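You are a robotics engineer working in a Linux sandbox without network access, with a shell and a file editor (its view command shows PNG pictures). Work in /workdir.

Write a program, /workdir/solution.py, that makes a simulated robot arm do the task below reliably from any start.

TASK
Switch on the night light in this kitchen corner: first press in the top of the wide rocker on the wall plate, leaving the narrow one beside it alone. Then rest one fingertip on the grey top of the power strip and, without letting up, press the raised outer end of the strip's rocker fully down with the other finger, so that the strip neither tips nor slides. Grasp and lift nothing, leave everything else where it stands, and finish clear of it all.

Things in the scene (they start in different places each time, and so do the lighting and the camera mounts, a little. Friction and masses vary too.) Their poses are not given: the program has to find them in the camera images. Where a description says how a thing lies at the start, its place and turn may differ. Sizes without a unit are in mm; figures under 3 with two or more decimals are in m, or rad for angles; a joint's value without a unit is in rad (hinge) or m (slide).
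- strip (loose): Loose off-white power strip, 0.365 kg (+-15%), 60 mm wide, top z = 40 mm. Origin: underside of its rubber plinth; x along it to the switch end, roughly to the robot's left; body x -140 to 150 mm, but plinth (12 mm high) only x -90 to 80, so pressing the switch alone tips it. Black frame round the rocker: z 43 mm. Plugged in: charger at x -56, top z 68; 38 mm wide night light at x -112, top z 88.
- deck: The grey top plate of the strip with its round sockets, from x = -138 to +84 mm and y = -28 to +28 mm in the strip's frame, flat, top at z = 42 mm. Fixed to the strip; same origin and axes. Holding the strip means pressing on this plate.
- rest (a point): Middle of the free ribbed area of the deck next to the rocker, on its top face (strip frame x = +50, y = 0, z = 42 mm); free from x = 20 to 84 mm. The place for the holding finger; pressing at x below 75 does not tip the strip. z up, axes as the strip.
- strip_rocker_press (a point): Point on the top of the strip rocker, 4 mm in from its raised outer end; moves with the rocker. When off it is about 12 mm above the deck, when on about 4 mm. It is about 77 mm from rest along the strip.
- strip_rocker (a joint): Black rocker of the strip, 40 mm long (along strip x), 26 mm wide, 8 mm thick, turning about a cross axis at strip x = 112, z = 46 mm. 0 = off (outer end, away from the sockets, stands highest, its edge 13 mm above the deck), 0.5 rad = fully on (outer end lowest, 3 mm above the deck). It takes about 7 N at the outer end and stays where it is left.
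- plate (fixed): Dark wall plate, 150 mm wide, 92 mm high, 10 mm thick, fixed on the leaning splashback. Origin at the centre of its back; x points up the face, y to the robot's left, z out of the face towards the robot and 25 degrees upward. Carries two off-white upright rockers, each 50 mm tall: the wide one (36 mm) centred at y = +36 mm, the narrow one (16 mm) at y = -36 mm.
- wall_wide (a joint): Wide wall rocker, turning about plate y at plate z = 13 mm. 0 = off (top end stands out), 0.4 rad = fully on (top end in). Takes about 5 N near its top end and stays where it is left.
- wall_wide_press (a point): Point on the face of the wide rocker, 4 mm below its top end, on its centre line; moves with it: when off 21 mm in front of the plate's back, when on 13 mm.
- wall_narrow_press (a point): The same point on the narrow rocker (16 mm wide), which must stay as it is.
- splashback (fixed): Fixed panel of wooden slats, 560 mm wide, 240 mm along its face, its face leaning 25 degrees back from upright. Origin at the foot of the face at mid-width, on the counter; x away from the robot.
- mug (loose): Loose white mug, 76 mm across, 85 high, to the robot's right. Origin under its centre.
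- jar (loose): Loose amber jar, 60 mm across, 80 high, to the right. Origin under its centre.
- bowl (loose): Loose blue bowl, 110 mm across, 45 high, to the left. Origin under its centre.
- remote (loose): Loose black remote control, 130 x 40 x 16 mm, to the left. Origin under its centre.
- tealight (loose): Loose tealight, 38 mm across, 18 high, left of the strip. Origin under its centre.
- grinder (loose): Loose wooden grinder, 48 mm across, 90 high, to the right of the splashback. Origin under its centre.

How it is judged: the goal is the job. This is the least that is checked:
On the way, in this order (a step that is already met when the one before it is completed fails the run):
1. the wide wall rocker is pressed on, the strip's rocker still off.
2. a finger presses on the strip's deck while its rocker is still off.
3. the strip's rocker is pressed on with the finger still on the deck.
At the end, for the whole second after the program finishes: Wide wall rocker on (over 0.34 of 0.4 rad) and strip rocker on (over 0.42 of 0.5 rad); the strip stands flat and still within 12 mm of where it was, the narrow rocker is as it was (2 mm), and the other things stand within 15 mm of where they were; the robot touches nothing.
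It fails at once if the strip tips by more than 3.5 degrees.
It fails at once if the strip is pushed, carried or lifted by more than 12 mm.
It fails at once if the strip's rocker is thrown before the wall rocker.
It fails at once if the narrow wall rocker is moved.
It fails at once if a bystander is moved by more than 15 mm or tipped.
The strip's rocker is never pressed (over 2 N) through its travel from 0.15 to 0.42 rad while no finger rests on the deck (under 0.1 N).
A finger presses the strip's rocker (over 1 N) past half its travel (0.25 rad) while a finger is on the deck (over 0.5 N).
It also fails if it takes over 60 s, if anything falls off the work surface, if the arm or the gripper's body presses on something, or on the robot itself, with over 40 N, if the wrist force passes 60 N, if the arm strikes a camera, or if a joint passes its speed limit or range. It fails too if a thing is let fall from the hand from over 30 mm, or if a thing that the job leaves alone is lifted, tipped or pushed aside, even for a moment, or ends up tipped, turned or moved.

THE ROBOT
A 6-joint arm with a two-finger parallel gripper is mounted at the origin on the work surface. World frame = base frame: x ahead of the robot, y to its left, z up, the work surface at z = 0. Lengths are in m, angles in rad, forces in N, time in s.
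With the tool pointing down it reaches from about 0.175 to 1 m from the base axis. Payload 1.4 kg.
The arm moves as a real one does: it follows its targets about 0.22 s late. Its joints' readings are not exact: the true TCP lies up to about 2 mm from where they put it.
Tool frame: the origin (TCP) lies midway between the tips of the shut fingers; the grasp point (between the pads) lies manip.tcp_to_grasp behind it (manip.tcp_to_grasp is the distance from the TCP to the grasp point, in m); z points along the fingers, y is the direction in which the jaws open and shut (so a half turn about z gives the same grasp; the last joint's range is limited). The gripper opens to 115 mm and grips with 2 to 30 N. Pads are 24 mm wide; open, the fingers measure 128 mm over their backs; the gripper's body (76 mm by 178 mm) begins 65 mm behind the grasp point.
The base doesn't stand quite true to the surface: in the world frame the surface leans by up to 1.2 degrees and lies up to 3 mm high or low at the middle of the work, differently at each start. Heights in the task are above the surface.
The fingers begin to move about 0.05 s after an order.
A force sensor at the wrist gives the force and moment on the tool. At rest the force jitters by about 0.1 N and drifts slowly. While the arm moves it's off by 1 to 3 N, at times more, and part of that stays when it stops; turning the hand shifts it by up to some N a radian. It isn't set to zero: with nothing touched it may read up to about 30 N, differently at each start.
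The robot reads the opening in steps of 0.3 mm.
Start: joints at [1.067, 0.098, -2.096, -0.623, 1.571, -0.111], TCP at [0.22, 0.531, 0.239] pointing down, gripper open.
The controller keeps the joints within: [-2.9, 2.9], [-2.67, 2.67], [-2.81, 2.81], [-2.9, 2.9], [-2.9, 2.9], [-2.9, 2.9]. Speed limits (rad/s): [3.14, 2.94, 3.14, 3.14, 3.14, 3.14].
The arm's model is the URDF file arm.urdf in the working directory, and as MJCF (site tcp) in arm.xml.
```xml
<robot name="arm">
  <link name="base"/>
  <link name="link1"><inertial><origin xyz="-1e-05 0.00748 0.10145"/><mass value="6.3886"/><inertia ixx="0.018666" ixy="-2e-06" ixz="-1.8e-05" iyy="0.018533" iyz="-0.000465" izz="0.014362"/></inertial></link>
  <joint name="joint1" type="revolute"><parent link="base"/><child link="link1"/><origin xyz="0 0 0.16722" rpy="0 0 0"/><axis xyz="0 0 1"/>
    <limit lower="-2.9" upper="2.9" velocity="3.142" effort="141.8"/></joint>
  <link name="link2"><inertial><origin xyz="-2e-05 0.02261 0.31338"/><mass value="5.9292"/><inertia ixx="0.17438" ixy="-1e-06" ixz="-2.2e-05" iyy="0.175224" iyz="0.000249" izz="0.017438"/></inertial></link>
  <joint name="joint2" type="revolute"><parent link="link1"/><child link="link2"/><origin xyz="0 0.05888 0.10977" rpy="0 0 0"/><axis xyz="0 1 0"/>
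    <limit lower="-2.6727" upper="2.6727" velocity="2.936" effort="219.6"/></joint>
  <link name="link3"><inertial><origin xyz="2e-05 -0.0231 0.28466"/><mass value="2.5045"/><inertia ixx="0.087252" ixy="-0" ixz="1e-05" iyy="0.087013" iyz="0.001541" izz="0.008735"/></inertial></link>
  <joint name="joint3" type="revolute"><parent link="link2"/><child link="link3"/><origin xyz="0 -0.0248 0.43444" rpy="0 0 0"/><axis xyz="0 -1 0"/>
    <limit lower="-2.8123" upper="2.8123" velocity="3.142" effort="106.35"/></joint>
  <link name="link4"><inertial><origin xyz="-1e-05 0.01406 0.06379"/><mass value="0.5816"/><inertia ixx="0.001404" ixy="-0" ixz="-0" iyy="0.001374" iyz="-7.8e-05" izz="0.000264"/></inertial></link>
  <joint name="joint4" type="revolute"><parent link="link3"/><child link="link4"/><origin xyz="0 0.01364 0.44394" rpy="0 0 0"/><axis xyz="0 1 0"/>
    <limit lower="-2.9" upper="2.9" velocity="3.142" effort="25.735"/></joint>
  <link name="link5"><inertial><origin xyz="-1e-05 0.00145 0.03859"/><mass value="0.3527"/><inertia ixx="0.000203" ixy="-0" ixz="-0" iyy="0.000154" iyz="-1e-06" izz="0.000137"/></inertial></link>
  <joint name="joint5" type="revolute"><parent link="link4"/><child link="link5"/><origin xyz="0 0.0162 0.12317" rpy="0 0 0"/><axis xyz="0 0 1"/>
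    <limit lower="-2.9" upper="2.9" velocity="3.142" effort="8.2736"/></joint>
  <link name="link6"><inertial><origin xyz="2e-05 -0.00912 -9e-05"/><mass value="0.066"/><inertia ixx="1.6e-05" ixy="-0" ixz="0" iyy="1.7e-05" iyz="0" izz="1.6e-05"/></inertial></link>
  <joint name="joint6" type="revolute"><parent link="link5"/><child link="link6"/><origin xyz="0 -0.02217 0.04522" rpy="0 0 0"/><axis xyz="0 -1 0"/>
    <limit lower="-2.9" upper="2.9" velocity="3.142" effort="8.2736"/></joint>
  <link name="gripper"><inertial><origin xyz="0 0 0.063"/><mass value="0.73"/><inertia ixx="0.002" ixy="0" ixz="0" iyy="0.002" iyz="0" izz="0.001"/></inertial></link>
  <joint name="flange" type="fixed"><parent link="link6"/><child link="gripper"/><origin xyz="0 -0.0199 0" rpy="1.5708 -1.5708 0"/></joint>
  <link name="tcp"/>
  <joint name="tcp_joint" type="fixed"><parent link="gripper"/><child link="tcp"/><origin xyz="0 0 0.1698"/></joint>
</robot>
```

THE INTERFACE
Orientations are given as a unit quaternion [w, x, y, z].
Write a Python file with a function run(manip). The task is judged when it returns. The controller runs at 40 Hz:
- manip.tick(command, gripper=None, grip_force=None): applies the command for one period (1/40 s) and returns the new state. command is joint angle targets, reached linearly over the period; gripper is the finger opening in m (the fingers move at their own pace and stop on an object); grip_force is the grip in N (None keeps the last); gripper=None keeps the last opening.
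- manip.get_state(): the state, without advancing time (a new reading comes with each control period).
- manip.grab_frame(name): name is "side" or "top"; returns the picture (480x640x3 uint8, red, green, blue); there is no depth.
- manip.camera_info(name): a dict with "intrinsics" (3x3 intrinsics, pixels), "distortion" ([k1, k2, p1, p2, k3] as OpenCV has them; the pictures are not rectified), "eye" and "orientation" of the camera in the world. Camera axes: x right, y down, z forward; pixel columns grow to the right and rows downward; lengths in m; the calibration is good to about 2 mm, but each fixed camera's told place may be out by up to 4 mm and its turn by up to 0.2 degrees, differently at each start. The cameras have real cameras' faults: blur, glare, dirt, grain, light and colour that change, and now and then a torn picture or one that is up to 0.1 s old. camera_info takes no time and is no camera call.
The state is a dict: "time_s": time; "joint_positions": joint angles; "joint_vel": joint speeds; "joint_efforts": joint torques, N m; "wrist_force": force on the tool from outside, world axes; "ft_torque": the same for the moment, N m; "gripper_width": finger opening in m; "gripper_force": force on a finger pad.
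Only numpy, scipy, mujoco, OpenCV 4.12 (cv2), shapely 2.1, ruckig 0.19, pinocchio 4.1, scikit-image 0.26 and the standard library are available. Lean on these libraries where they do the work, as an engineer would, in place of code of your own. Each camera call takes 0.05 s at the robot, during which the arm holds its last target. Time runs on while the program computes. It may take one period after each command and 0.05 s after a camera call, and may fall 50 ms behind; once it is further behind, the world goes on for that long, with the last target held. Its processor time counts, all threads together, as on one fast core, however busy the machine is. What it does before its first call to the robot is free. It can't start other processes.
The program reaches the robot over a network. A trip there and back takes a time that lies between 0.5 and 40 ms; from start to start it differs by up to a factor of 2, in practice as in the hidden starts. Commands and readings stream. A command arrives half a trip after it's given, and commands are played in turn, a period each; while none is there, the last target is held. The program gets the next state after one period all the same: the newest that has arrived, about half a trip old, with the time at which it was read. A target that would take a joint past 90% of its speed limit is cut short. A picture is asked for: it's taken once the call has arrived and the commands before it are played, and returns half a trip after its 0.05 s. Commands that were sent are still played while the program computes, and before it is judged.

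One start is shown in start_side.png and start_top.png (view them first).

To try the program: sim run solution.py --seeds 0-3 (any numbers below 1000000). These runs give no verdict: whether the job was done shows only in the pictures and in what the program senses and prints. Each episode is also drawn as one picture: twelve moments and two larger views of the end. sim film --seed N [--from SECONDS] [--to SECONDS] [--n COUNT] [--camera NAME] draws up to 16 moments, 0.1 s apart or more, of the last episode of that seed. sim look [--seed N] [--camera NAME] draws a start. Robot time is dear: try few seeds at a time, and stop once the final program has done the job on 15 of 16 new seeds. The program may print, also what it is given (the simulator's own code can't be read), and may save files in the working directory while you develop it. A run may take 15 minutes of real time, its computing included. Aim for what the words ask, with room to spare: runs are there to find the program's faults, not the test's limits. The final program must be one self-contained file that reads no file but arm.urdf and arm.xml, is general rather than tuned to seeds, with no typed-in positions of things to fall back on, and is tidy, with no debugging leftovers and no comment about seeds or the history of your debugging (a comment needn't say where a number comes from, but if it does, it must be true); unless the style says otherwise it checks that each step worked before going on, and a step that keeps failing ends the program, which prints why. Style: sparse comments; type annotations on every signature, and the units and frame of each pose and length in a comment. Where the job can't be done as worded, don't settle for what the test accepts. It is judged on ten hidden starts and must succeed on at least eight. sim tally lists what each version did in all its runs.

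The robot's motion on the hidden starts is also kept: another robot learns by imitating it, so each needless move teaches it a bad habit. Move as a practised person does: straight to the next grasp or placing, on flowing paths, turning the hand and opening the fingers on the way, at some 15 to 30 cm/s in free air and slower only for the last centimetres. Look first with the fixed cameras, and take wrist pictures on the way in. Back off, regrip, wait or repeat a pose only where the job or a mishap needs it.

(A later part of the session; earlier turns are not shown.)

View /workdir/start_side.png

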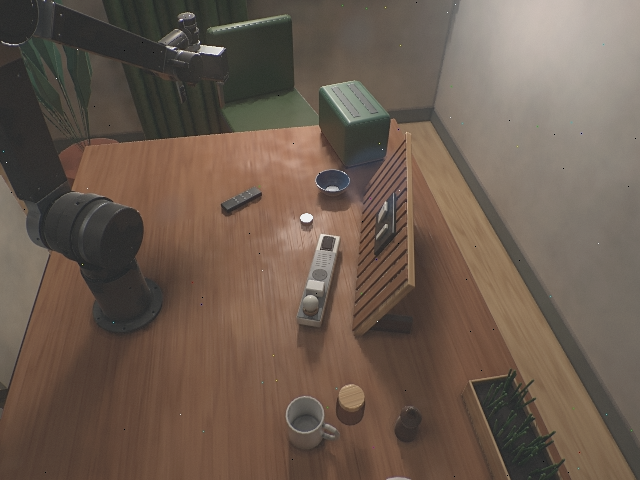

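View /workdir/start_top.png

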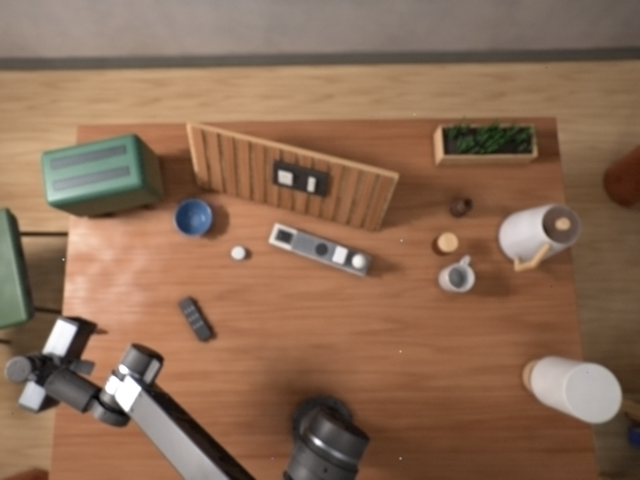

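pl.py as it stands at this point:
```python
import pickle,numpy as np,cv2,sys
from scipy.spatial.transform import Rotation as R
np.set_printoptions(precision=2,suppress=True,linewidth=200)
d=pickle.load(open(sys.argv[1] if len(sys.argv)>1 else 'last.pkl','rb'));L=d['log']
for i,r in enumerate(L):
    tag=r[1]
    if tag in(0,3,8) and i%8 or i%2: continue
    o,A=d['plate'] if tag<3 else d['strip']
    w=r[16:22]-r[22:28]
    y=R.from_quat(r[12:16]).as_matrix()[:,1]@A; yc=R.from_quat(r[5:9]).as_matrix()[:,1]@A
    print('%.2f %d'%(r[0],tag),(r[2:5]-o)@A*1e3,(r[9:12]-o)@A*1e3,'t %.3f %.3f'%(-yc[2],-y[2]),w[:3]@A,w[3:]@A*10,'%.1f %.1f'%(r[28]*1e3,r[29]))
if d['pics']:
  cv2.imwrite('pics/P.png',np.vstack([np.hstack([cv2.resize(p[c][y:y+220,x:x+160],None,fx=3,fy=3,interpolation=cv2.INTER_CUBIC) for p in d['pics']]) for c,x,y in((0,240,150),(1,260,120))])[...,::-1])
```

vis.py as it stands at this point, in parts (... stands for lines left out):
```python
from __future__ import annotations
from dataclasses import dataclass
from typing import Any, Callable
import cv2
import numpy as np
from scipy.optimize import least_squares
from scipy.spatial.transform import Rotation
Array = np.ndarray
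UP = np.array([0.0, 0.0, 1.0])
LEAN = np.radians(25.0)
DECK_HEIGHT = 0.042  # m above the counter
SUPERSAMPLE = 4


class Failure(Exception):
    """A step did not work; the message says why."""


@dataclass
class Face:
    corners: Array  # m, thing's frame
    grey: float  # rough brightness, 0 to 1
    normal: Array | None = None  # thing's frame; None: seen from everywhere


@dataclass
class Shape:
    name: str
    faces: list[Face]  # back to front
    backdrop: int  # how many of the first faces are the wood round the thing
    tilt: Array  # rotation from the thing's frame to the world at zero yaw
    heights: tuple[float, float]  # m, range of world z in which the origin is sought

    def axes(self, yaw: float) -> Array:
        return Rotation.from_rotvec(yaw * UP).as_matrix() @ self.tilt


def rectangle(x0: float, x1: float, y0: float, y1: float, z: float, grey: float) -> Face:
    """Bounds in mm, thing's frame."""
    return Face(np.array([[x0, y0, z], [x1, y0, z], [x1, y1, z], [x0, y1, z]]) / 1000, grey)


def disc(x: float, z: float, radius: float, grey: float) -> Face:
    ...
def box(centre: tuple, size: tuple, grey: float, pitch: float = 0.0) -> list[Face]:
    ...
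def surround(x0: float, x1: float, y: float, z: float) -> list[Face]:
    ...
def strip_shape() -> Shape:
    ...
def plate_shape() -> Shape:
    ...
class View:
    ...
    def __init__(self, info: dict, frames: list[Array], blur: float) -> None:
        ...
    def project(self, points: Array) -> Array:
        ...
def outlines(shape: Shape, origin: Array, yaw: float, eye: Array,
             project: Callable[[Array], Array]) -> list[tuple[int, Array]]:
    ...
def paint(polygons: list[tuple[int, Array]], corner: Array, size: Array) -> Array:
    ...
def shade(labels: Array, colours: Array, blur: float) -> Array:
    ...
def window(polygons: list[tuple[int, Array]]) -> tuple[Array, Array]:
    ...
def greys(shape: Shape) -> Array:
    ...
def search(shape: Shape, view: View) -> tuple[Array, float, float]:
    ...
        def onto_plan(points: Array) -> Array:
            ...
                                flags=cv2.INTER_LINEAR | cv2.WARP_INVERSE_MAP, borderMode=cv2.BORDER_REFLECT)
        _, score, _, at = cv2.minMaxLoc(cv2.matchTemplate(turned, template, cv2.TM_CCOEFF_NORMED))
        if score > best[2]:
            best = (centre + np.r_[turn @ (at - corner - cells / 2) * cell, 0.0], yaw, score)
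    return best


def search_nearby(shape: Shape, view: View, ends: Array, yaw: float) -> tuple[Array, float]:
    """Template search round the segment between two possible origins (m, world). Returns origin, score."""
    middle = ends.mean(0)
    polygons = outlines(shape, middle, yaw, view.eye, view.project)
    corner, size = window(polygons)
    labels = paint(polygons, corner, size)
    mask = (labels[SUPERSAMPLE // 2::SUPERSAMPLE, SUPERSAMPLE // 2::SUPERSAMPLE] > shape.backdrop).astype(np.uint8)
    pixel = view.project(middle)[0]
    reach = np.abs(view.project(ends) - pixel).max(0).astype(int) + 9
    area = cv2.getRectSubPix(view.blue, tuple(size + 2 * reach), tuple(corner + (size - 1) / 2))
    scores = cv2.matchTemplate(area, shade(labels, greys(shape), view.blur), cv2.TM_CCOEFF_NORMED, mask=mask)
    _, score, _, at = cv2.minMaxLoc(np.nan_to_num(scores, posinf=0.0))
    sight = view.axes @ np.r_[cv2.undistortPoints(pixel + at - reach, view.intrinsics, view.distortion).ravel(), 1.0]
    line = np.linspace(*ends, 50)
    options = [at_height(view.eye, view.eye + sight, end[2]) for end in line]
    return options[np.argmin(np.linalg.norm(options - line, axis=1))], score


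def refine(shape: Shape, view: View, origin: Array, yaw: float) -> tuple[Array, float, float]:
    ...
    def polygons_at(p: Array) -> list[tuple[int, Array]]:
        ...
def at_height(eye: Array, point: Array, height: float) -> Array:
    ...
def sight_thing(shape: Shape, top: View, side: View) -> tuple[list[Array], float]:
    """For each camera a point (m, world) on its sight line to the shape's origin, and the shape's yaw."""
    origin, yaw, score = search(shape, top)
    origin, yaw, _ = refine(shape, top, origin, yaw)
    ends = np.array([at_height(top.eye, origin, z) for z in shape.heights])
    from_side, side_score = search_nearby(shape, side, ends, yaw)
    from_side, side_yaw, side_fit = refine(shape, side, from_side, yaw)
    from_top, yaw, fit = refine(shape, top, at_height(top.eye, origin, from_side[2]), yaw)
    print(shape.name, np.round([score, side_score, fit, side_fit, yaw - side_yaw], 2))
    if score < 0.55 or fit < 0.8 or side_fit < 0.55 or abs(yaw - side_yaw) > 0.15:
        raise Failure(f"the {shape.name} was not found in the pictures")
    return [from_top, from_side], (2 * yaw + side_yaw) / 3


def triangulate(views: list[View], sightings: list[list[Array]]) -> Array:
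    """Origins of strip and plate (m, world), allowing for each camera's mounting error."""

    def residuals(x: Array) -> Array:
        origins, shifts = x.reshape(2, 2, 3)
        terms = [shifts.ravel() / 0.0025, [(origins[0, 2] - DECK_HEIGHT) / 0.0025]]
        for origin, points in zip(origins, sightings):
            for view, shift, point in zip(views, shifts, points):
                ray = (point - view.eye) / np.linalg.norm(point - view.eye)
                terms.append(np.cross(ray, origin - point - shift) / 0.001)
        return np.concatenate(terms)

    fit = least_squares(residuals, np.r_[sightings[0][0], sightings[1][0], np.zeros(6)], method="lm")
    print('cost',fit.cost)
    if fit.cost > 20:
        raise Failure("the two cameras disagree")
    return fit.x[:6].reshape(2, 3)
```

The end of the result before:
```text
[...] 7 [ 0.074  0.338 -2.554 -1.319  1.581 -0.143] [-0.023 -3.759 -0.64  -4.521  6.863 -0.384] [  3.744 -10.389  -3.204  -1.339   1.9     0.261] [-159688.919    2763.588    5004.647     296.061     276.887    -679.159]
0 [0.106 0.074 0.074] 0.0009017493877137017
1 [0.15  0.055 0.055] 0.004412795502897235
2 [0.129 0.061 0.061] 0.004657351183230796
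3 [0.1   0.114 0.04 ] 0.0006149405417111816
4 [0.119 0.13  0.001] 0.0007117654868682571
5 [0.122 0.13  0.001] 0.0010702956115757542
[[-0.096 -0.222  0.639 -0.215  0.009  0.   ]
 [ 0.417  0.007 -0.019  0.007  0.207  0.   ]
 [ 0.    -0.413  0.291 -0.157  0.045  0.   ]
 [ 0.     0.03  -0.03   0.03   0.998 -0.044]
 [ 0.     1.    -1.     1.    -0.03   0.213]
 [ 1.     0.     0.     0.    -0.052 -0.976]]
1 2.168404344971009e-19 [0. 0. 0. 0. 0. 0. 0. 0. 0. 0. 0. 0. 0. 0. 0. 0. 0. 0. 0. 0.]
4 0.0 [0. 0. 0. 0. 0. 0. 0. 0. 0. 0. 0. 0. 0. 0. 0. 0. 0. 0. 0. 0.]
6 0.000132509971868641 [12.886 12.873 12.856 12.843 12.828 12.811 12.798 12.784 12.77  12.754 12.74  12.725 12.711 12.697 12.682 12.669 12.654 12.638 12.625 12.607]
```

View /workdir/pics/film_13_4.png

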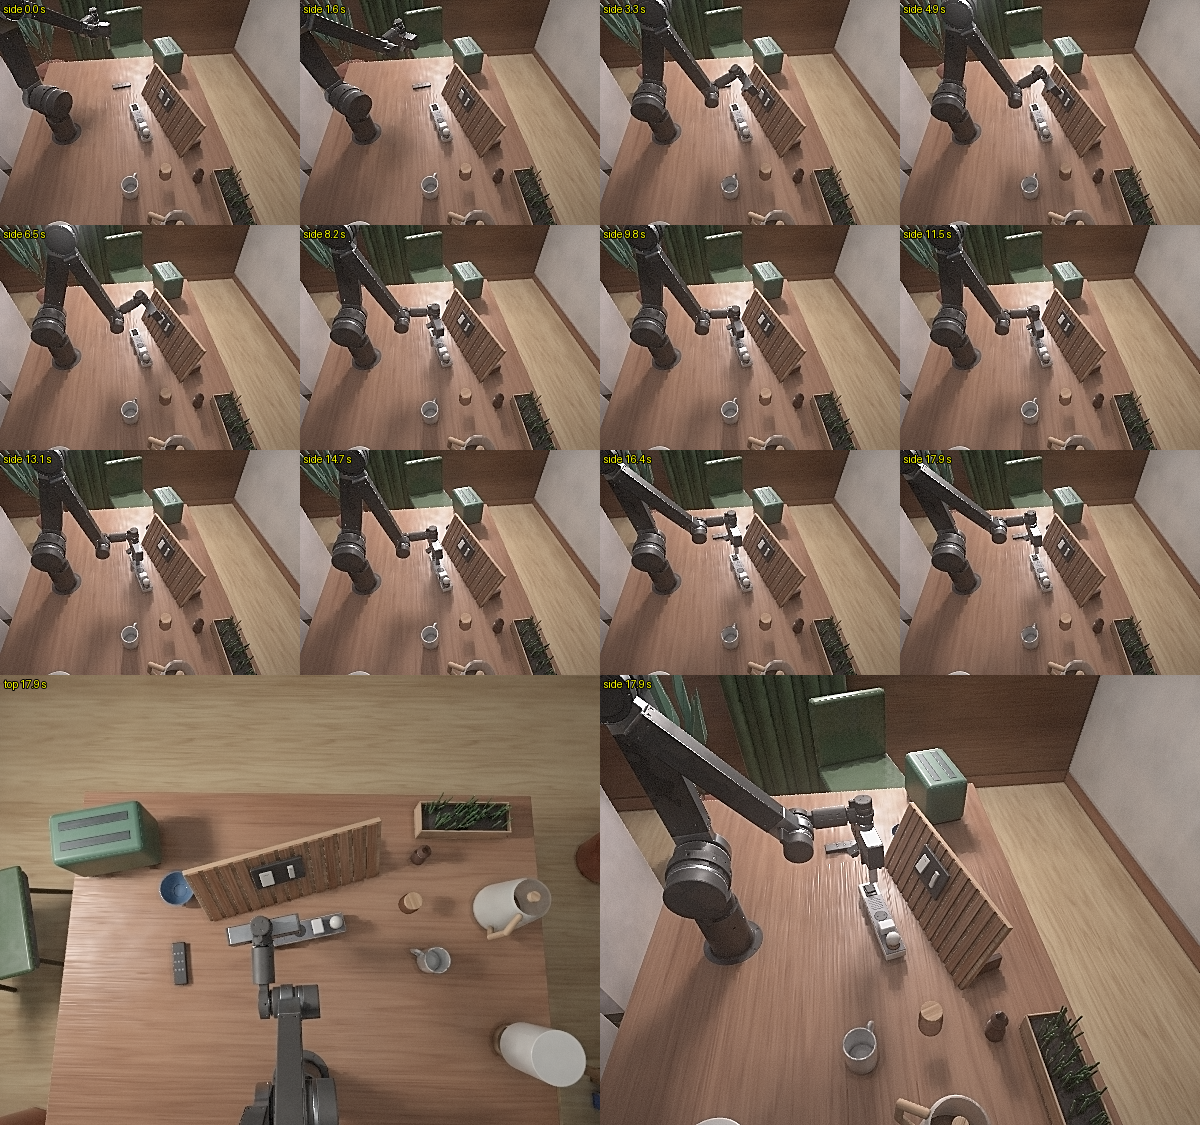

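```bash
cd /workdir; python - <<'E'
s=open('vis.py').read()
s='''"""Switch on the night light: press the wide wall rocker, then hold the power strip and press its rocker."""
from __future__ import annotations

from collections import deque
from dataclasses import dataclass
from typing import Any, Callable

import cv2
import mujoco
import numpy as np
import ruckig
from scipy.interpolate import BPoly
from scipy.optimize import least_squares
from scipy.spatial.transform import Rotation, Slerp

Array = np.ndarray
UP = np.array([0.0, 0.0, 1.0])
PERIOD = 1 / 40  # s
ATTEMPTS = 3
SUPERSAMPLE = 4

LEAN = np.radians(25.0)  # of the wall plate, back from upright
DECK_HEIGHT = 0.042  # m above the counter
FINGER_THICKNESS = 0.005  # m at the tip, along tool y
FINGER_HALF_WIDTH = 0.010  # m at the tip, along tool x
FLANGE = np.array([0.0, 0.0, -0.1698])  # m, tool frame; the wrist moment is taken about it
JOINT_STIFFNESS = np.array([2500.0, 2770.0, 2000.0, 320.0, 280.0, 300.0])  # N m/rad, roughly

TOUCH_FORCE = 1.5  # N
HOLD_FORCE = 16.0  # N, on the deck
WALL_HAND_TILT = np.radians(30.0)  # from straight down; keeps the gripper's body off the wall
WALL_LEVER = 0.017  # m, up the plate from the rocker's axis to the fingertips
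STRIP_LEVER = 0.0125  # m, along the strip from the rocker's axis to the pressing finger's inner edge
STRIP_OPENING = 0.080  # m
LANDING_TILT = 0.2  # rad; the pressing finger clears the rocker when the other one lands


'''+s[s.index('class Failure'):]
s=s.replace('''@dataclass
class Face:''','''@dataclass
class Pose:
    position: Array  # m, world
    rotation: Rotation  # own frame to world

    def point(self, local: Array) -> Array:
        """The world position (m) of a point given in m in this frame."""
        return self.position + self.rotation.apply(local)


@dataclass
class Face:''')
s=s.replace('''    mask = (labels[SUPERSAMPLE // 2::SUPERSAMPLE, SUPERSAMPLE // 2::SUPERSAMPLE] > shape.backdrop).astype(np.uint8)
''','''    tops = [i + 1 for i, f in enumerate(shape.faces) if i >= shape.backdrop and (f.normal is None or f.normal[2] > 0.5)]
    mask = np.isin(labels[SUPERSAMPLE // 2::SUPERSAMPLE, SUPERSAMPLE // 2::SUPERSAMPLE], tops).astype(np.uint8)
''')
s=s.replace("    print(shape.name, np.round([score, side_score, fit, side_fit, yaw - side_yaw], 2))\n","").replace("    print('cost',fit.cost)\n","")
s=s.replace("from_side, side_score = search_nearby(shape, side, ends, yaw)\n    from_side, side_yaw, side_fit = refine(shape, side, from_side, yaw)","from_side, side_yaw, side_fit = refine(shape, side, search_nearby(shape, side, ends, yaw), yaw)")
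s=s.replace("-> tuple[Array, float]:\n    \"\"\"Template search round the segment between two possible origins (m, world). Returns origin, score.","-> Array:\n    \"\"\"Template search for the origin (m, world) round the segment between two possible ones.")
s=s.replace("_, score, _, at = cv2.minMaxLoc(np.nan_to_num(scores, posinf=0.0))","at = cv2.minMaxLoc(np.nan_to_num(scores, posinf=0.0))[3]").replace("axis=1))], score","axis=1))]")
s+='''

def locate(manip: Any) -> tuple[Pose, Pose]:
    """Poses (m, world) of the strip, with the origin of strip_shape, and of the wall plate."""
    shapes = (strip_shape(), plate_shape())
    for _ in range(ATTEMPTS):
        views = [View(manip.camera_info(name), [manip.grab_frame(name) for _ in range(3)], blur)
                 for name, blur in (("top", 1.6), ("side", 1.0))]
        try:
            sightings, yaws = zip(*(sight_thing(shape, *views) for shape in shapes))
            origins = triangulate(views, sightings)
        except Failure as failure:
            reason = failure
            continue
        strip, plate = (Pose(p, Rotation.from_matrix(s.axes(yaw))) for p, s, yaw in zip(origins, shapes, yaws))
        return strip, plate
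    raise reason


class Arm:
    """Streams TCP poses (m, world) to the robot and senses the load on the tool."""

    def __init__(self, manip: Any) -> None:
        self.manip = manip
        self.model = mujoco.MjModel.from_xml_path("arm.xml")
        self.data = mujoco.MjData(self.model)
        self.state = manip.get_state()
        self.joints = np.array(self.state["joint_positions"])
        self.target = self.pose = self.forward(self.joints)
        self.opening = float(self.state["gripper_width"])  # m
        self.load = np.zeros(6)  # N and N m about the TCP, world axes; its flex is fed forward
        self.readings = deque([self.read_wrist()], maxlen=3)
        self.free_readings = deque(self.readings, maxlen=8)

    def forward(self, joints: Array) -> Pose:
        self.data.qpos[:] = joints
        mujoco.mj_kinematics(self.model, self.data)
        return Pose(self.data.site_xpos[0].copy(), Rotation.from_matrix(self.data.site_xmat[0].reshape(3, 3)))

    def inverse(self, pose: Pose) -> tuple[Array, Array]:
        """Joint angles for a TCP pose (m, world), and the Jacobian there."""
        joints, jacobian = self.joints.copy(), np.zeros((6, 6))
        for _ in range(20):
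            now = self.forward(joints)
            mujoco.mj_comPos(self.model, self.data)
            mujoco.mj_jacSite(self.model, self.data, jacobian[:3], jacobian[3:], 0)
            error = np.r_[pose.position - now.position, (pose.rotation * now.rotation.inv()).as_rotvec()]
            if np.abs(error).max() < 1e-6:
                return joints, jacobian
            joints += np.linalg.solve(jacobian, error)
        raise Failure("a pose is out of reach")

    def read_wrist(self) -> Array:
        """Force (N) and moment (N m) at the flange in world axes, less the moment of the hand's weight."""
        hand = self.model.body("gripper")
        weight_moment = np.cross(self.pose.rotation.apply(hand.ipos), -9.81 * hand.mass * UP)
        return np.r_[self.state["wrist_force"], self.state["ft_torque"] - weight_moment]

    def step(self, target: Pose) -> None:
        self.joints, jacobian = self.inverse(target)
        self.target = target
        flex = jacobian.T @ self.load / JOINT_STIFFNESS
        self.state = self.manip.tick(self.joints - flex, gripper=self.opening, grip_force=30.0)
        self.pose = self.forward(self.state["joint_positions"])
        self.readings.append(self.read_wrist())
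        if self.touch() < 0.1:
            self.free_readings.append(self.readings[-1])

    def touch(self) -> float:
        """Contact force (N) on both fingers together; the robot reports the mean per pad."""
        return 2 * self.state["gripper_force"]

    def wrench(self, local: Array) -> tuple[Array, Array]:
        """Contact force (N) and moment (N m) in world axes, about a point given in m in the tool frame."""
        force, moment = np.split(np.mean(self.readings, 0) - np.mean(self.free_readings, 0), 2)
        return force, moment + np.cross(self.pose.rotation.apply(FLANGE - local), force)

    def glide(self, via: list[Array], goal: Pose, opening: float, end_speed: float = 0.0) -> None:
        """Move to goal on the Bezier curve with control points via (m, world), turning and opening on the way.

        Opening in m, end_speed in m/s.
        """
        curve = BPoly(np.array([self.target.position, *via, goal.position])[:, None], [0, 1])
        samples = np.linspace(0, 1, 400)
        lengths = np.r_[0, np.cumsum(np.linalg.norm(np.diff(curve(samples), axis=0), axis=1))]
        turn = Slerp([0, 1], Rotation.concatenate([self.target.rotation, goal.rotation]))
        plan, timing = ruckig.InputParameter(1), ruckig.Trajectory(1)
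        plan.current_position, plan.target_position, plan.target_velocity = [0.0], [lengths[-1]], [end_speed]
        plan.max_velocity, plan.max_acceleration, plan.max_jerk = [0.28], [0.6], [3.0]
        ruckig.Ruckig(1).calculate(plan, timing)
        for t in np.linspace(0, timing.duration, int(timing.duration / PERIOD) + 2)[1:]:
            share = np.clip((t - 0.2) / (0.9 * timing.duration - 0.2), 0, 1)
            if t > 0.4:
                self.opening = opening
            self.load *= 0.8
            self.step(Pose(curve(np.interp(timing.at_time(t)[0][0], lengths, samples)), turn(share**2 * (3 - 2 * share))))
            if t > 0.7 and (self.touch() > 10 or np.linalg.norm(self.wrench(FLANGE)[0]) > 20):
                self.step(self.pose)
                raise Failure("the hand met something on its way")


class Stroke:
    """Follows a rocker's travel (m) and force (N) from first touch, to tell when it meets its end stop."""

    def __init__(self, steady: tuple[float, float]) -> None:
        self.steady = steady  # m, the stretch of travel over which the moving force is measured
        self.start: float | None = None
        self.travel = self.force = 0.0
        self.moving_forces: list[float] = []

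    def update(self, depth: float, force: float) -> None:
        """Depth in m along the press, from any origin; force in N."""
        self.force = force
        if self.start is None and force > 3.0:
            self.start = depth
        if self.start is not None:
            self.travel = depth - self.start
            if self.steady[0] < self.travel < self.steady[1]:
                self.moving_forces.append(force)

    def bottomed(self) -> bool:
        return self.travel > self.steady[1] and self.force > np.median(self.moving_forces or [np.inf]) + 3.5

    def ended(self) -> bool:
        return self.bottomed() or self.force > 22.0


def hand_rotation(pointing: Array, jaw_axis: Array) -> Rotation:
    """From the tool's z and y as unit vectors in the world."""
    return Rotation.from_matrix(np.c_[np.cross(jaw_axis, pointing), jaw_axis, pointing])


def press_wall_rocker(arm: Arm, plate: Pose) -> None:
    """Push the top of the wide rocker in with the leading edge of the shut fingertips."""
    up_face, left, normal = plate.rotation.as_matrix().T
    angle = LEAN + WALL_HAND_TILT  # between the fingers and the plate's face
    rotation = hand_rotation(-normal * np.sin(angle) - up_face * np.cos(angle), -left)
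    edge = rotation.apply([FINGER_HALF_WIDTH, 0.0, 0.0])
    lever = WALL_LEVER
    for attempt in range(ATTEMPTS):
        contact = plate.point([lever, 0.036, 0.017 + 0.2 * lever]) - edge
        via = arm.target.position + 0.03 * normal if attempt else contact + 0.12 * normal + 0.03 * UP
        arm.glide([via], Pose(contact + 0.010 * normal, rotation), opening=0.0, end_speed=0.015)
        stroke = Stroke(steady=(0.0007, 0.0022))
        depth = 0.0  # m, past the expected contact
        while not stroke.ended() and depth < 0.018:
            speed = 0.015 if stroke.start is None else 0.007  # m/s
            arm.step(Pose(arm.target.position - speed * PERIOD * normal, rotation))
            depth = (contact - arm.pose.position) @ normal
            stroke.update(depth, max(arm.touch(), arm.wrench(FLANGE)[0] @ normal))
        arm.target = Pose(arm.target.position + ((contact - arm.target.position) @ normal - depth + 0.001) * normal, rotation)
        if stroke.bottomed() and stroke.travel < 0.012:
            print(f"wall rocker on after {1000 * stroke.travel:.1f} mm of travel")
            return
        too_low = stroke.start is not None and stroke.start < 0.007 and stroke.travel < 0.012
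        lever += 0.006 if too_low else -0.006
    raise Failure("the wall rocker did not go in to its stop")


class Straddle:
    """The open hand over the strip, pivoting on the holding fingertip."""

    def __init__(self, arm: Arm, strip: Pose, lever: float) -> None:
        """Lever as STRIP_LEVER."""
        self.arm = arm
        self.along, self.across, _ = strip.rotation.as_matrix().T
        self.span = STRIP_OPENING + FINGER_THICKNESS  # m, between the fingertips' lowest edges
        self.holder = np.array([0.0, STRIP_OPENING / 2 + FINGER_THICKNESS, 0.0])  # m, tool frame
        self.presser = np.array([0.0, -STRIP_OPENING / 2, 0.0])  # m, tool frame
        self.rest = strip.point([lever - self.span, 0.0, 0.0])  # m, world, expected place on the deck
        self.pivot = self.rest + 0.008 * UP  # m, world, target of the holding fingertip
        self.tilt = LANDING_TILT  # rad, pressing finger up
        self.trim = np.zeros(3)  # N, world axes

    def target(self) -> Pose:
        sin, cos = np.sin(self.tilt), np.cos(self.tilt)
        rotation = hand_rotation(sin * self.along - cos * UP, -cos * self.along - sin * UP)
        return Pose(self.pivot - rotation.apply(self.holder), rotation)

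    def rise(self) -> float:
        """Height (m, world z) of the pressing fingertip over the holding one."""
        return self.arm.pose.rotation.apply(self.presser - self.holder)[2]

    def forces(self) -> tuple[float, float]:
        """Upward forces (N) on the holding and on the pressing finger."""
        force, moment = self.arm.wrench(self.holder)
        pressing = -moment @ self.across / self.span
        return force[2] - pressing, pressing

    def hold(self, gain: float) -> None:
        """One period of bearing straight down on the deck; gain (1/s) is that of the force feedback."""
        holding, pressing = self.forces()
        error = np.r_[-self.arm.wrench(self.holder)[0][:2], HOLD_FORCE - holding]
        self.trim = np.clip(self.trim + gain * PERIOD * error, -15.0, 15.0)
        target = self.target()
        forces = np.array([HOLD_FORCE * UP + self.trim, np.clip(pressing, 0.0, 9.0) * UP])
        levers = target.rotation.apply([self.holder, self.presser])
        self.arm.load = np.r_[forces.sum(0), np.cross(levers, forces).sum(0)]
        self.arm.step(target)

    def land(self) -> None:
        """Lower the holding finger onto the deck and load it."""
        while self.arm.touch() < TOUCH_FORCE:
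            if self.pivot[2] < self.rest[2] - 0.014:
                raise Failure("the holding finger found no deck")
            self.pivot[2] -= 0.008 * PERIOD
            self.arm.step(self.target())
        self.pivot[2] = self.arm.pose.point(self.holder)[2]
        for i in range(60):
            self.hold(gain=0.0 if i < 10 else 1.5)
            holding, pressing = self.forces()
            if i >= 10 and holding > 0.7 * HOLD_FORCE and pressing < 3.0:
                return
        raise Failure("the holding finger did not come to rest on the deck")

    def press(self) -> Stroke:
        """Tilt the pressing finger down until the rocker stops it, then take the load off that finger."""
        stroke = Stroke(steady=(0.0028, 0.0042))
        while not stroke.ended() and self.rise() > (0.006 if stroke.start is None else -0.001):
            holding, pressing = self.forces()
            if holding < 2.0:
                raise Failure("the holding finger came off the deck")
            self.tilt -= (0.08 if stroke.travel < 0.004 else 0.045) * PERIOD
            self.hold(gain=1.5)
            stroke.update(-self.rise(), pressing)
        self.tilt = np.arcsin((self.rise() + 0.001) / self.span)
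        for _ in range(3):
            self.hold(gain=0.0)
        return stroke


def press_strip_rocker(arm: Arm, strip: Pose, away: Array) -> None:
    """Hold the deck and press the rocker; away is the world direction in which the hand sets off."""
    lever = STRIP_LEVER
    for attempt in range(ATTEMPTS):
        hand = Straddle(arm, strip, lever)
        goal = hand.target()
        via = [arm.target.position + 0.03 * UP] if attempt else [arm.target.position + 0.08 * away, goal.position + 0.10 * UP]
        arm.glide(via, goal, STRIP_OPENING, end_speed=0.008)
        hand.land()
        stroke = hand.press()
        if stroke.bottomed() and hand.rise() > 0.0:
            print(f"strip rocker on after {1000 * stroke.travel:.1f} mm of travel")
            return
        lever += 0.005 if stroke.ended() and hand.rise() > 0.004 else -0.005
    raise Failure("the strip's rocker did not go down to its stop")


def run(manip: Any) -> None:
    arm, away = Arm(manip), None
    try:
        strip, plate = locate(manip)
        away = plate.rotation.apply(UP)
        press_wall_rocker(arm, plate)
        press_strip_rocker(arm, strip, away)
        away = UP
    except Failure as failure:
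        print(f"stopped: {failure}")
    if away is not None:
        arm.glide([], Pose(arm.target.position + 0.07 * away, arm.target.rotation), arm.opening)
'''
open('solution.py','w').write(s)
E
cat > harness.py <<'E'

import pickle, os
_run=run; _log=[]; _G={}
_step=Arm.step
def step(self,t):
    _step(self,t); h=_G.get('h'); f=h.forces() if h else (0,0)
    _log.append(np.r_[self.state['time_s'],_G.get('tag',0),t.position,self.pose.position,self.wrench(FLANGE)[0],self.touch(),f,h.rise() if h else 0,h.trim if h else np.zeros(3),self.pose.rotation.as_quat(),self.state['gripper_width']])
Arm.step=step
def wrap(cls,name,tag,after):
    f=getattr(cls,name)
    def g(self,*a,**k):
        _G['tag']=tag
        if cls is Straddle:_G['h']=self
        r=f(self,*a,**k);_G['tag']=after;return r
    setattr(cls,name,g)
wrap(Arm,'glide',0,1);wrap(Straddle,'land',2,2);wrap(Straddle,'press',3,3)
_loc=locate
def locate(m):
    r=_loc(m);_G['poses']=[(p.position.copy(),p.rotation.as_matrix()) for p in r]
    off=_G.get('off')
    if off: r=[Pose(p.point(o),p.rotation) for p,o in zip(r,off)]
    return r
_V=View.__init__
def vi(self,info,frames,blur): _V(self,info,frames,blur);_G.setdefault('views',[]).append((info,frames))
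View.__init__=vi
def run(m):
    _run(m)
    q=m.get_state()['joint_positions']
    for i in range(12): m.tick(_G['q'])
    end=[[m.grab_frame(n) for _ in range(3)] for n in('top','side')]
    key='%06d'%int(abs(m.camera_info('top')['eye'][0])*1e6);print('key',key)
    pickle.dump(dict(log=np.array(_log),poses=_G.get('poses'),views=_G['views'],end=end),open('/workdir/runs/%s.pkl'%key,'wb'))
_s2=Arm.step
def s3(self,t): _s2(self,t);_G['q']=self.joints
Arm.step=s3
E
cat > pl.py <<'E'
import pickle,numpy as np,sys
np.set_printoptions(precision=1,suppress=True,linewidth=200,floatmode='fixed')
d=pickle.load(open('runs/%s.pkl'%sys.argv[1],'rb'));L=d['log'];st=False
for i,r in enumerate(L):
    st|=r[1]==2
    if r[11]<.1 and i%8 or i%2: continue
    o,A=d['poses'][0 if st else 1]
    print('%.2f %d'%(r[0],r[1]),(r[2:5]-o)@A*1e3,(r[5:8]-o)@A*1e3,'F',r[8:11]@A,'%.1f'%r[11],r[12:14],'rise %.1f'%(r[14]*1e3),r[15:18])
E
mkdir -p runs; cat solution.py harness.py > t.py; sim run t.py --seeds 4; python pl.py $(ls -t runs|head -1|cut -c1-6)
```

```text
seed 4: ran (13.07 s, 0.36 s of it while the program computed)
  peaks (forces smoothed over 0.04 s; joint_speed as a share of its limit): {'wrist_N': 35.32, 'joint_speed': 0.29}
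  printed:
    wall rocker on after 5.7 mm of travel
    strip rocker on after 8.0 mm of travel
    key 326542
seed 4 drawn, picture: /workdir/pics/film_14_4.png
1 run
0.78 0 [ -8.7 543.8 250.1] [ -8.7 543.8 250.1] F [0.0 0.0 0.0] 0.0 [0.0 0.0] rise 0.0 [0.0 0.0 0.0]
0.98 0 [ -8.2 538.2 249.1] [ -8.7 543.7 250.1] F [-0.0  0.0 -0.0] 0.0 [0.0 0.0] rise 0.0 [0.0 0.0 0.0]
1.18 0 [ -5.9 511.9 244.3] [ -8.5 538.1 249.1] F [-0.1  0.4  0.1] 0.0 [0.0 0.0] rise 0.0 [0.0 0.0 0.0]
1.38 0 [ -1.9 464.2 235.0] [ -6.2 513.9 244.3] F [ 0.1  0.1 -0.7] 0.0 [0.0 0.0] rise 0.0 [0.0 0.0 0.0]
1.58 0 [  2.5 409.7 223.5] [ -2.0 470.0 235.8] F [ 0.1 -0.6  1.0] 0.0 [0.0 0.0] rise 0.0 [0.0 0.0 0.0]
1.78 0 [  6.7 355.4 211.0] [  2.6 417.2 224.8] F [-0.4 -0.7 -1.3] 0.0 [0.0 0.0] rise 0.0 [0.0 0.0 0.0]
1.98 0 [ 10.5 301.4 197.1] [  6.9 363.3 212.5] F [-0.1 -0.4  1.0] 0.0 [0.0 0.0] rise 0.0 [0.0 0.0 0.0]
2.18 0 [ 13.9 247.9 181.5] [ 10.8 309.4 198.8] F [-0.3  0.5  0.3] 0.0 [0.0 0.0] rise 0.0 [0.0 0.0 0.0]
2.38 0 [ 16.7 195.0 163.6] [ 14.7 256.1 183.7] F [-0.5 -0.6 -0.3] 0.0 [0.0 0.0] rise 0.0 [0.0 0.0 0.0]
2.58 0 [ 18.6 143.4 142.4] [ 18.1 203.4 166.4] F [-0.3  0.3  0.2] 0.0 [0.0 0.0] rise 0.0 [0.0 0.0 0.0]
2.78 0 [ 19.0  94.4 115.7] [ 20.0 151.9 145.8] F [-0.1  0.2  0.2] 0.0 [0.0 0.0] rise 0.0 [0.0 0.0 0.0]
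2.98 0 [16.5 53.9 81.1] [ 19.7 102.8 120.5] F [ 0.1  1.4 -0.1] 0.0 [0.0 0.0] rise 0.0 [0.0 0.0 0.0]
3.18 0 [11.7 37.6 50.0] [17.8 61.8 87.7] F [ 1.6 -0.2  0.1] 0.0 [0.0 0.0] rise 0.0 [0.0 0.0 0.0]
3.38 0 [ 9.1 36.0 37.4] [12.2 40.9 56.9] F [ 0.1  0.1 -0.0] 0.0 [0.0 0.0] rise 0.0 [0.0 0.0 0.0]
3.58 1 [ 8.8 36.0 34.3] [ 9.3 36.1 41.5] F [0.1 0.5 0.2] 0.0 [0.0 0.0] rise 0.0 [0.0 0.0 0.0]
3.78 1 [ 8.8 36.0 31.3] [ 9.9 35.7 36.1] F [ 0.2 -0.2  0.2] 0.0 [0.0 0.0] rise 0.0 [0.0 0.0 0.0]
3.98 1 [ 8.8 36.0 28.3] [ 9.5 36.0 32.2] F [-0.0 -0.1 -0.1] 0.0 [0.0 0.0] rise 0.0 [0.0 0.0 0.0]
4.18 1 [ 8.8 36.0 25.3] [ 8.9 36.0 28.9] F [ 0.2 -0.3  0.2] 0.0 [0.0 0.0] rise 0.0 [0.0 0.0 0.0]
4.38 1 [ 8.8 36.0 22.3] [ 8.8 36.0 25.8] F [0.4 0.5 3.3] 7.6 [0.0 0.0] rise 0.0 [0.0 0.0 0.0]
4.43 1 [ 8.8 36.0 21.9] [ 9.0 36.0 25.3] F [1.6 0.6 9.0] 9.1 [0.0 0.0] rise 0.0 [0.0 0.0 0.0]
4.48 1 [ 8.8 36.0 21.6] [ 9.2 36.0 24.7] F [2.4 0.7 9.7] 9.4 [0.0 0.0] rise 0.0 [0.0 0.0 0.0]
4.53 1 [ 8.8 36.0 21.2] [ 9.5 36.0 24.0] F [2.9 0.9 9.5] 9.5 [0.0 0.0] rise 0.0 [0.0 0.0 0.0]
4.58 1 [ 8.8 36.0 20.9] [ 9.7 36.0 23.3] F [3.0 1.3 9.2] 9.3 [0.0 0.0] rise 0.0 [0.0 0.0 0.0]
4.63 1 [ 8.8 36.0 20.5] [ 9.8 36.0 22.7] F [3.3 1.2 8.9] 9.0 [0.0 0.0] rise 0.0 [0.0 0.0 0.0]
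4.68 1 [ 8.8 36.0 20.2] [ 9.9 36.0 22.2] F [3.5 1.0 8.4] 8.8 [0.0 0.0] rise 0.0 [0.0 0.0 0.0]
4.73 1 [ 8.8 36.0 19.8] [10.0 36.0 21.8] F [3.6 0.8 8.3] 8.6 [0.0 0.0] rise 0.0 [0.0 0.0 0.0]
4.78 1 [ 8.8 36.0 19.5] [10.1 36.0 21.4] F [3.9 0.8 8.4] 8.5 [0.0 0.0] rise 0.0 [0.0 0.0 0.0]
4.83 1 [ 8.8 36.0 19.1] [10.1 36.0 21.0] F [4.1 0.8 8.3] 8.5 [0.0 0.0] rise 0.0 [0.0 0.0 0.0]
4.88 1 [ 8.8 36.0 18.8] [10.2 36.0 20.6] F [4.2 1.1 8.0] 8.4 [0.0 0.0] rise 0.0 [0.0 0.0 0.0]
4.93 1 [ 8.8 36.0 18.4] [10.2 36.0 20.3] F [3.9 1.1 9.1] 12.0 [0.0 0.0] rise 0.0 [0.0 0.0 0.0]
4.98 0 [ 8.8 36.0 21.2] [10.2 36.0 20.1] F [ 4.3  1.6 14.3] 17.2 [0.0 0.0] rise 0.0 [0.0 0.0 0.0]
5.03 0 [ 8.8 36.0 21.4] [10.2 36.0 20.0] F [ 4.9  1.8 18.3] 20.3 [0.0 0.0] rise 0.0 [0.0 0.0 0.0]
5.08 0 [ 8.8 36.0 22.1] [10.2 36.0 20.0] F [ 5.3  1.8 20.2] 20.9 [0.0 0.0] rise 0.0 [0.0 0.0 0.0]
5.13 0 [ 8.8 36.0 23.8] [10.1 36.0 20.0] F [ 5.3  1.7 19.5] 19.0 [0.0 0.0] rise 0.0 [0.0 0.0 0.0]
5.18 0 [ 8.7 36.1 26.7] [10.2 36.0 20.3] F [ 4.9  1.0 14.8] 11.8 [0.0 0.0] rise 0.0 [0.0 0.0 0.0]
5.23 0 [ 8.5 36.2 31.0] [10.1 36.1 20.6] F [ 3.5 -0.3  6.9] 3.8 [0.0 0.0] rise 0.0 [0.0 0.0 0.0]
5.38 0 [ 5.4 37.7 52.6] [ 7.4 36.8 25.8] F [-0.1  0.1  0.1] 0.0 [0.0 0.0] rise 0.0 [0.0 0.0 0.0]
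5.58 0 [-13.6  46.0  95.4] [ 2.9 38.3 49.4] F [ 0.6  0.3 -0.4] 0.0 [0.0 0.0] rise 0.0 [0.0 0.0 0.0]
5.78 0 [-56.1  59.3 126.8] [-11.3  45.2  88.4] F [ 0.7 -0.7  0.5] 0.0 [0.0 0.0] rise 0.0 [0.0 0.0 0.0]
5.98 0 [-105.5   67.9  129.8] [-47.2  57.0 120.2] F [-0.4 -0.1 -0.3] 0.0 [0.0 0.0] rise 0.0 [0.0 0.0 0.0]
6.18 0 [-134.9   69.8  121.2] [-94.2  66.0 128.0] F [-0.7  0.1 -0.4] 0.0 [0.0 0.0] rise 0.0 [0.0 0.0 0.0]
6.38 0 [-143.2   69.9  117.6] [-128.3   69.4  122.7] F [-0.2 -0.1 -0.0] 0.0 [0.0 0.0] rise 0.0 [0.0 0.0 0.0]
6.58 2 [-28.4   0.0  15.7] [-28.2   0.2  19.8] F [ 0.2 -0.2  0.4] 0.0 [ 0.6 -0.3] rise 16.8 [0.0 0.0 0.0]
6.78 2 [-28.4   0.0  14.1] [-28.4  -0.1  17.1] F [ 0.2 -0.1 -0.1] 0.0 [ 0.3 -0.4] rise 16.8 [0.0 0.0 0.0]
6.98 2 [-28.4   0.0  12.5] [-28.4  -0.1  14.9] F [-0.1 -0.2  0.2] 0.0 [-0.2  0.3] rise 16.9 [0.0 0.0 0.0]
7.18 2 [-28.4   0.0  10.9] [-28.4  -0.0  12.9] F [-0.1 -0.0 -0.0] 0.0 [-0.0  0.0] rise 16.9 [0.0 0.0 0.0]
7.28 2 [-28.4   0.0  12.3] [-28.4  -0.1  12.1] F [0.4 1.0 2.8] 6.0 [ 2.9 -0.2] rise 16.9 [0.0 0.0 0.0]
7.33 2 [-28.4   0.0  12.3] [-28.4  -0.2  11.9] F [ 1.7  5.6 11.4] 16.1 [10.9  0.4] rise 16.9 [0.0 0.0 0.0]
7.38 2 [-28.4   0.0  12.3] [-28.5  -0.3  11.8] F [ 3.1 11.1 20.5] 23.7 [19.6  0.9] rise 16.8 [0.0 0.0 0.0]
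7.43 2 [-28.4   0.0  12.3] [-28.5  -0.3  11.8] F [ 3.2 11.9 24.1] 24.6 [23.3  0.8] rise 16.8 [0.0 0.0 0.0]
7.48 2 [-28.4   0.0  12.3] [-28.5  -0.2  11.8] F [ 2.7 10.6 25.8] 26.1 [25.0  0.8] rise 16.9 [0.0 0.0 0.0]
7.53 2 [-28.4   0.0  12.3] [-28.5  -0.2  11.8] F [ 2.2  8.6 25.6] 24.7 [25.0  0.7] rise 16.9 [ 0.4 -0.0 -0.4]
7.58 3 [-28.4   0.0  12.1] [-28.5  -0.2  11.8] F [ 1.7  6.2 24.0] 23.1 [23.6  0.4] rise 16.9 [ 1.0 -0.0 -1.0]
7.63 3 [-28.3  -0.0  11.9] [-28.4  -0.1  11.9] F [ 1.4  4.8 22.7] 22.3 [22.5  0.2] rise 16.9 [ 1.4 -0.1 -1.5]
7.68 3 [-28.3  -0.0  11.8] [-28.5  -0.1  11.8] F [ 1.6  4.3 22.4] 22.5 [22.1  0.3] rise 16.9 [ 1.8 -0.1 -2.0]
7.73 3 [-28.3  -0.0  11.6] [-28.5  -0.1  11.9] F [ 2.5  3.7 22.2] 21.5 [21.4  0.8] rise 16.8 [ 2.1 -0.2 -2.5]
7.78 3 [-28.2   0.0  11.4] [-28.5  -0.1  11.8] F [ 2.9  2.0 20.1] 18.3 [19.0  1.1] rise 16.7 [ 2.4 -0.3 -2.8]
7.83 3 [-28.2  -0.0  11.2] [-28.4  -0.1  11.8] F [ 2.8  0.0 15.8] 13.8 [14.9  0.8] rise 16.5 [ 2.6 -0.5 -3.0]
7.88 3 [-28.2  -0.0  11.0] [-28.4  -0.1  11.6] F [ 2.6 -1.4 13.0] 12.4 [12.5  0.5] rise 16.2 [ 2.6 -0.7 -2.9]
7.93 3 [-28.1   0.0  10.9] [-28.4  -0.1  11.5] F [ 2.9 -1.2 12.6] 12.9 [12.8 -0.2] rise 15.9 [ 2.5 -0.9 -2.6]
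7.98 3 [-28.1  -0.0  10.7] [-28.3  -0.1  11.3] F [ 3.2 -0.0 13.4] 13.9 [14.0 -0.6] rise 15.6 [ 2.5 -1.1 -2.4]
8.03 3 [-28.1  -0.0  10.5] [-28.3  -0.1  11.1] F [ 3.0  0.6 14.3] 14.4 [14.5 -0.3] rise 15.3 [ 2.6 -1.4 -2.2]
8.08 3 [-28.0   0.0  10.3] [-28.3  -0.1  10.9] F [ 2.4  0.7 14.3] 14.2 [14.0  0.3] rise 15.0 [ 2.7 -1.6 -2.1]
8.13 3 [-28.0   0.0  10.2] [-28.2  -0.1  10.7] F [ 2.0  0.8 13.8] 14.0 [13.3  0.5] rise 14.6 [ 2.8 -1.7 -2.0]
8.18 3 [-28.0   0.0  10.0] [-28.2  -0.1  10.6] F [ 1.5  0.7 13.9] 14.1 [12.8  1.1] rise 14.3 [ 2.9 -1.9 -1.8]
8.23 3 [-28.0   0.0   9.8] [-28.2  -0.1  10.4] F [ 1.5  0.4 14.1] 14.3 [13.5  0.7] rise 14.0 [ 2.9 -2.0 -1.5]
8.28 3 [-27.9  -0.0   9.6] [-28.1  -0.1  10.2] F [ 1.7  0.4 14.7] 14.7 [14.8 -0.1] rise 13.7 [ 3.0 -2.1 -1.4]
8.33 3 [-27.9  -0.0   9.4] [-28.1  -0.1  10.0] F [ 1.8  0.5 15.0] 15.0 [15.6 -0.6] rise 13.3 [ 3.0 -2.2 -1.3]
8.38 3 [-27.9  -0.0   9.3] [-28.1  -0.1   9.8] F [ 1.7  0.9 15.1] 15.2 [15.8 -0.7] rise 13.0 [ 3.1 -2.3 -1.3]
8.43 3 [-27.9   0.0   9.1] [-28.0  -0.1   9.6] F [ 1.3  1.2 15.2] 15.2 [15.4 -0.3] rise 12.7 [ 3.2 -2.4 -1.2]
8.48 3 [-27.8   0.0   8.9] [-28.0  -0.1   9.5] F [ 1.3  1.1 15.2] 15.2 [15.7 -0.5] rise 12.3 [ 3.3 -2.5 -1.2]
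8.53 3 [-27.8   0.0   8.7] [-28.0  -0.1   9.3] F [ 0.3  2.3 16.8] 18.7 [13.9  2.8] rise 12.0 [ 3.4 -2.6 -1.2]
8.58 3 [-27.8  -0.0   8.6] [-27.9  -0.1   9.2] F [-0.8  3.3 18.4] 18.2 [11.3  7.0] rise 11.7 [ 3.6 -2.5 -1.0]
8.63 3 [-27.8  -0.0   8.4] [-27.8  -0.1   9.0] F [-0.9  2.8 18.2] 18.0 [10.1  8.1] rise 11.4 [ 3.8 -2.4 -0.6]
8.68 3 [-27.8   0.0   8.2] [-27.8  -0.1   8.8] F [-0.7  2.4 19.2] 19.3 [10.5  8.8] rise 11.1 [ 4.0 -2.3 -0.1]
8.73 3 [-27.7   0.0   8.0] [-27.7  -0.1   8.6] F [-0.2  2.3 21.1] 21.1 [12.1  9.0] rise 10.7 [ 4.2 -2.2  0.2]
8.78 3 [-27.7  -0.0   7.8] [-27.7  -0.1   8.4] F [ 0.2  1.9 22.8] 23.1 [14.0  8.8] rise 10.4 [ 4.3 -2.2  0.5]
8.83 3 [-27.7  -0.0   7.7] [-27.7  -0.1   8.2] F [ 0.8  2.1 25.0] 25.3 [16.1  8.9] rise 10.0 [ 4.5 -2.2  0.6]
8.88 3 [-27.7   0.0   7.5] [-27.7  -0.1   8.0] F [ 1.1  2.4 26.5] 26.3 [17.2  9.3] rise 9.7 [ 4.7 -2.2  0.6]
8.93 3 [-27.7   0.0   7.3] [-27.7  -0.0   7.8] F [ 1.2  2.0 27.4] 26.9 [18.1  9.2] rise 9.3 [ 4.9 -2.3  0.5]
8.98 3 [-27.7  -0.0   7.1] [-27.6  -0.1   7.6] F [ 1.3  1.7 27.9] 27.9 [18.3  9.6] rise 9.0 [ 5.0 -2.3  0.3]
9.03 3 [-27.6   0.0   6.9] [-27.6  -0.1   7.4] F [ 1.3  2.0 28.4] 28.4 [18.5  9.9] rise 8.7 [ 5.2 -2.4  0.1]
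9.08 3 [-27.6   0.0   6.8] [-27.6  -0.0   7.2] F [ 1.5  2.1 29.0] 28.7 [18.9 10.1] rise 8.3 [ 5.3 -2.4 -0.1]
9.13 3 [-27.6   0.0   6.6] [-27.5  -0.0   7.1] F [ 1.2  1.8 29.1] 28.4 [18.7 10.4] rise 8.0 [ 5.5 -2.5 -0.3]
9.18 3 [-27.6   0.0   6.4] [-27.5  -0.0   6.9] F [ 1.5  1.8 29.0] 29.0 [19.3  9.7] rise 7.7 [ 5.7 -2.6 -0.5]
9.23 3 [-27.6   0.0   6.3] [-27.5  -0.0   6.7] F [ 1.6  1.8 29.1] 29.2 [19.6  9.5] rise 7.3 [ 5.8 -2.7 -0.8]
9.28 3 [-27.6   0.0   6.2] [-27.5  -0.0   6.5] F [ 1.3  1.4 28.7] 29.3 [18.9  9.9] rise 7.0 [ 6.0 -2.7 -1.0]
9.33 3 [-27.6   0.0   6.1] [-27.5  -0.0   6.3] F [ 1.3  1.3 28.6] 29.0 [19.3  9.3] rise 6.6 [ 6.1 -2.8 -1.2]
9.38 3 [-27.6   0.0   6.0] [-27.5  -0.0   6.2] F [ 1.2  1.4 28.6] 29.5 [19.6  9.0] rise 6.4 [ 6.2 -2.9 -1.5]
9.43 3 [-27.6   0.0   5.9] [-27.4  -0.0   6.0] F [ 1.4  1.6 28.5] 29.5 [20.3  8.3] rise 6.1 [ 6.3 -3.0 -1.8]
9.48 3 [-27.6   0.0   5.8] [-27.5  -0.0   5.9] F [ 1.2  1.4 28.4] 29.2 [20.0  8.4] rise 5.9 [ 6.5 -3.0 -2.1]
9.53 3 [-27.6  -0.0   5.7] [-27.4  -0.0   5.8] F [ 1.0  1.2 28.0] 28.9 [19.3  8.7] rise 5.7 [ 6.6 -3.1 -2.4]
9.58 3 [-27.6   0.0   5.6] [-27.4   0.0   5.7] F [ 0.9  1.0 27.6] 28.5 [19.0  8.6] rise 5.5 [ 6.7 -3.1 -2.6]
9.63 3 [-27.6  -0.0   5.5] [-27.4   0.0   5.6] F [ 0.8  0.8 27.0] 28.2 [18.6  8.4] rise 5.2 [ 6.8 -3.2 -2.8]
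9.68 3 [-27.5  -0.0   5.4] [-27.4   0.0   5.5] F [ 0.7  0.7 26.7] 28.1 [18.5  8.2] rise 5.1 [ 6.8 -3.2 -3.0]
9.73 3 [-27.5   0.0   5.3] [-27.4   0.0   5.4] F [ 0.7  0.7 26.5] 27.9 [18.4  8.2] rise 4.9 [ 6.9 -3.3 -3.2]
9.78 3 [-27.5   0.0   5.2] [-27.4  -0.0   5.3] F [ 0.6  0.7 26.1] 27.7 [17.8  8.2] rise 4.7 [ 7.0 -3.3 -3.4]
9.83 3 [-27.5  -0.0   5.1] [-27.4   0.0   5.2] F [ 0.4  0.4 25.7] 27.5 [17.4  8.3] rise 4.5 [ 7.0 -3.3 -3.5]
9.88 3 [-27.5  -0.0   5.0] [-27.4   0.0   5.1] F [ 0.4  0.6 25.4] 27.2 [17.4  8.1] rise 4.3 [ 7.1 -3.4 -3.6]
9.93 3 [-27.5   0.0   4.9] [-27.4   0.0   5.0] F [ 0.2  0.9 25.8] 28.6 [16.9  8.9] rise 4.1 [ 7.1 -3.4 -3.7]
9.98 3 [-27.5  -0.0   4.8] [-27.3  -0.0   4.9] F [-0.3  2.0 27.6] 30.2 [15.4 12.2] rise 3.9 [ 7.2 -3.4 -3.7]
10.03 3 [-27.5  -0.0   4.7] [-27.2   0.0   4.8] F [-0.2  2.8 28.9] 31.2 [15.1 13.9] rise 3.8 [ 7.4 -3.3 -3.7]
10.08 3 [-27.6   0.0   5.8] [-27.2  -0.0   4.8] F [ 0.3  3.5 29.9] 32.6 [15.4 14.5] rise 3.6 [ 7.5 -3.3 -3.7]
10.13 3 [-27.6   0.0   5.8] [-27.1  -0.1   4.8] F [ 0.7  4.1 31.4] 34.2 [15.7 15.7] rise 3.4 [ 7.5 -3.3 -3.7]
10.18 0 [-27.6   0.0   5.9] [-27.1  -0.0   4.8] F [ 0.2  4.8 33.2] 35.2 [17.3 15.9] rise 3.4 [ 7.5 -3.3 -3.7]
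10.23 0 [-27.6   0.0   6.3] [-27.1  -0.0   4.8] F [-0.8  5.5 34.7] 37.2 [20.0 14.7] rise 3.6 [ 7.5 -3.3 -3.7]
10.28 0 [-27.6   0.0   7.4] [-27.3  -0.0   4.9] F [-1.5  5.6 33.6] 32.7 [20.1 13.5] rise 3.9 [ 7.5 -3.3 -3.7]
10.33 0 [-27.6   0.0   9.7] [-27.4   0.0   5.0] F [-1.3  3.0 26.0] 22.7 [16.9  9.1] rise 4.2 [ 7.5 -3.3 -3.7]
10.38 0 [-27.6   0.0  13.3] [-27.5   0.1   5.2] F [-0.9 -1.7 14.6] 9.5 [12.2  2.4] rise 4.4 [ 7.5 -3.3 -3.7]
10.43 0 [-27.6   0.0  18.3] [-27.5   0.4   5.5] F [-1.1 -3.6  5.8] 3.2 [ 6.4 -0.6] rise 4.5 [ 7.5 -3.3 -3.7]
10.58 0 [-27.6   0.0  38.9] [-27.0   2.5  10.2] F [-0.1 -0.1 -0.6] 0.0 [-0.7  0.1] rise 4.8 [ 7.5 -3.3 -3.7]
10.78 0 [-27.6   0.0  66.0] [-27.2   1.4  33.9] F [-0.4 -0.1 -0.5] 0.0 [-1.2  0.7] rise 4.8 [ 7.5 -3.3 -3.7]
10.98 0 [-27.6   0.0  75.6] [-27.5  -0.3  61.5] F [ 0.3 -0.7  0.5] 0.0 [ 0.8 -0.4] rise 4.7 [ 7.5 -3.3 -3.7]
```

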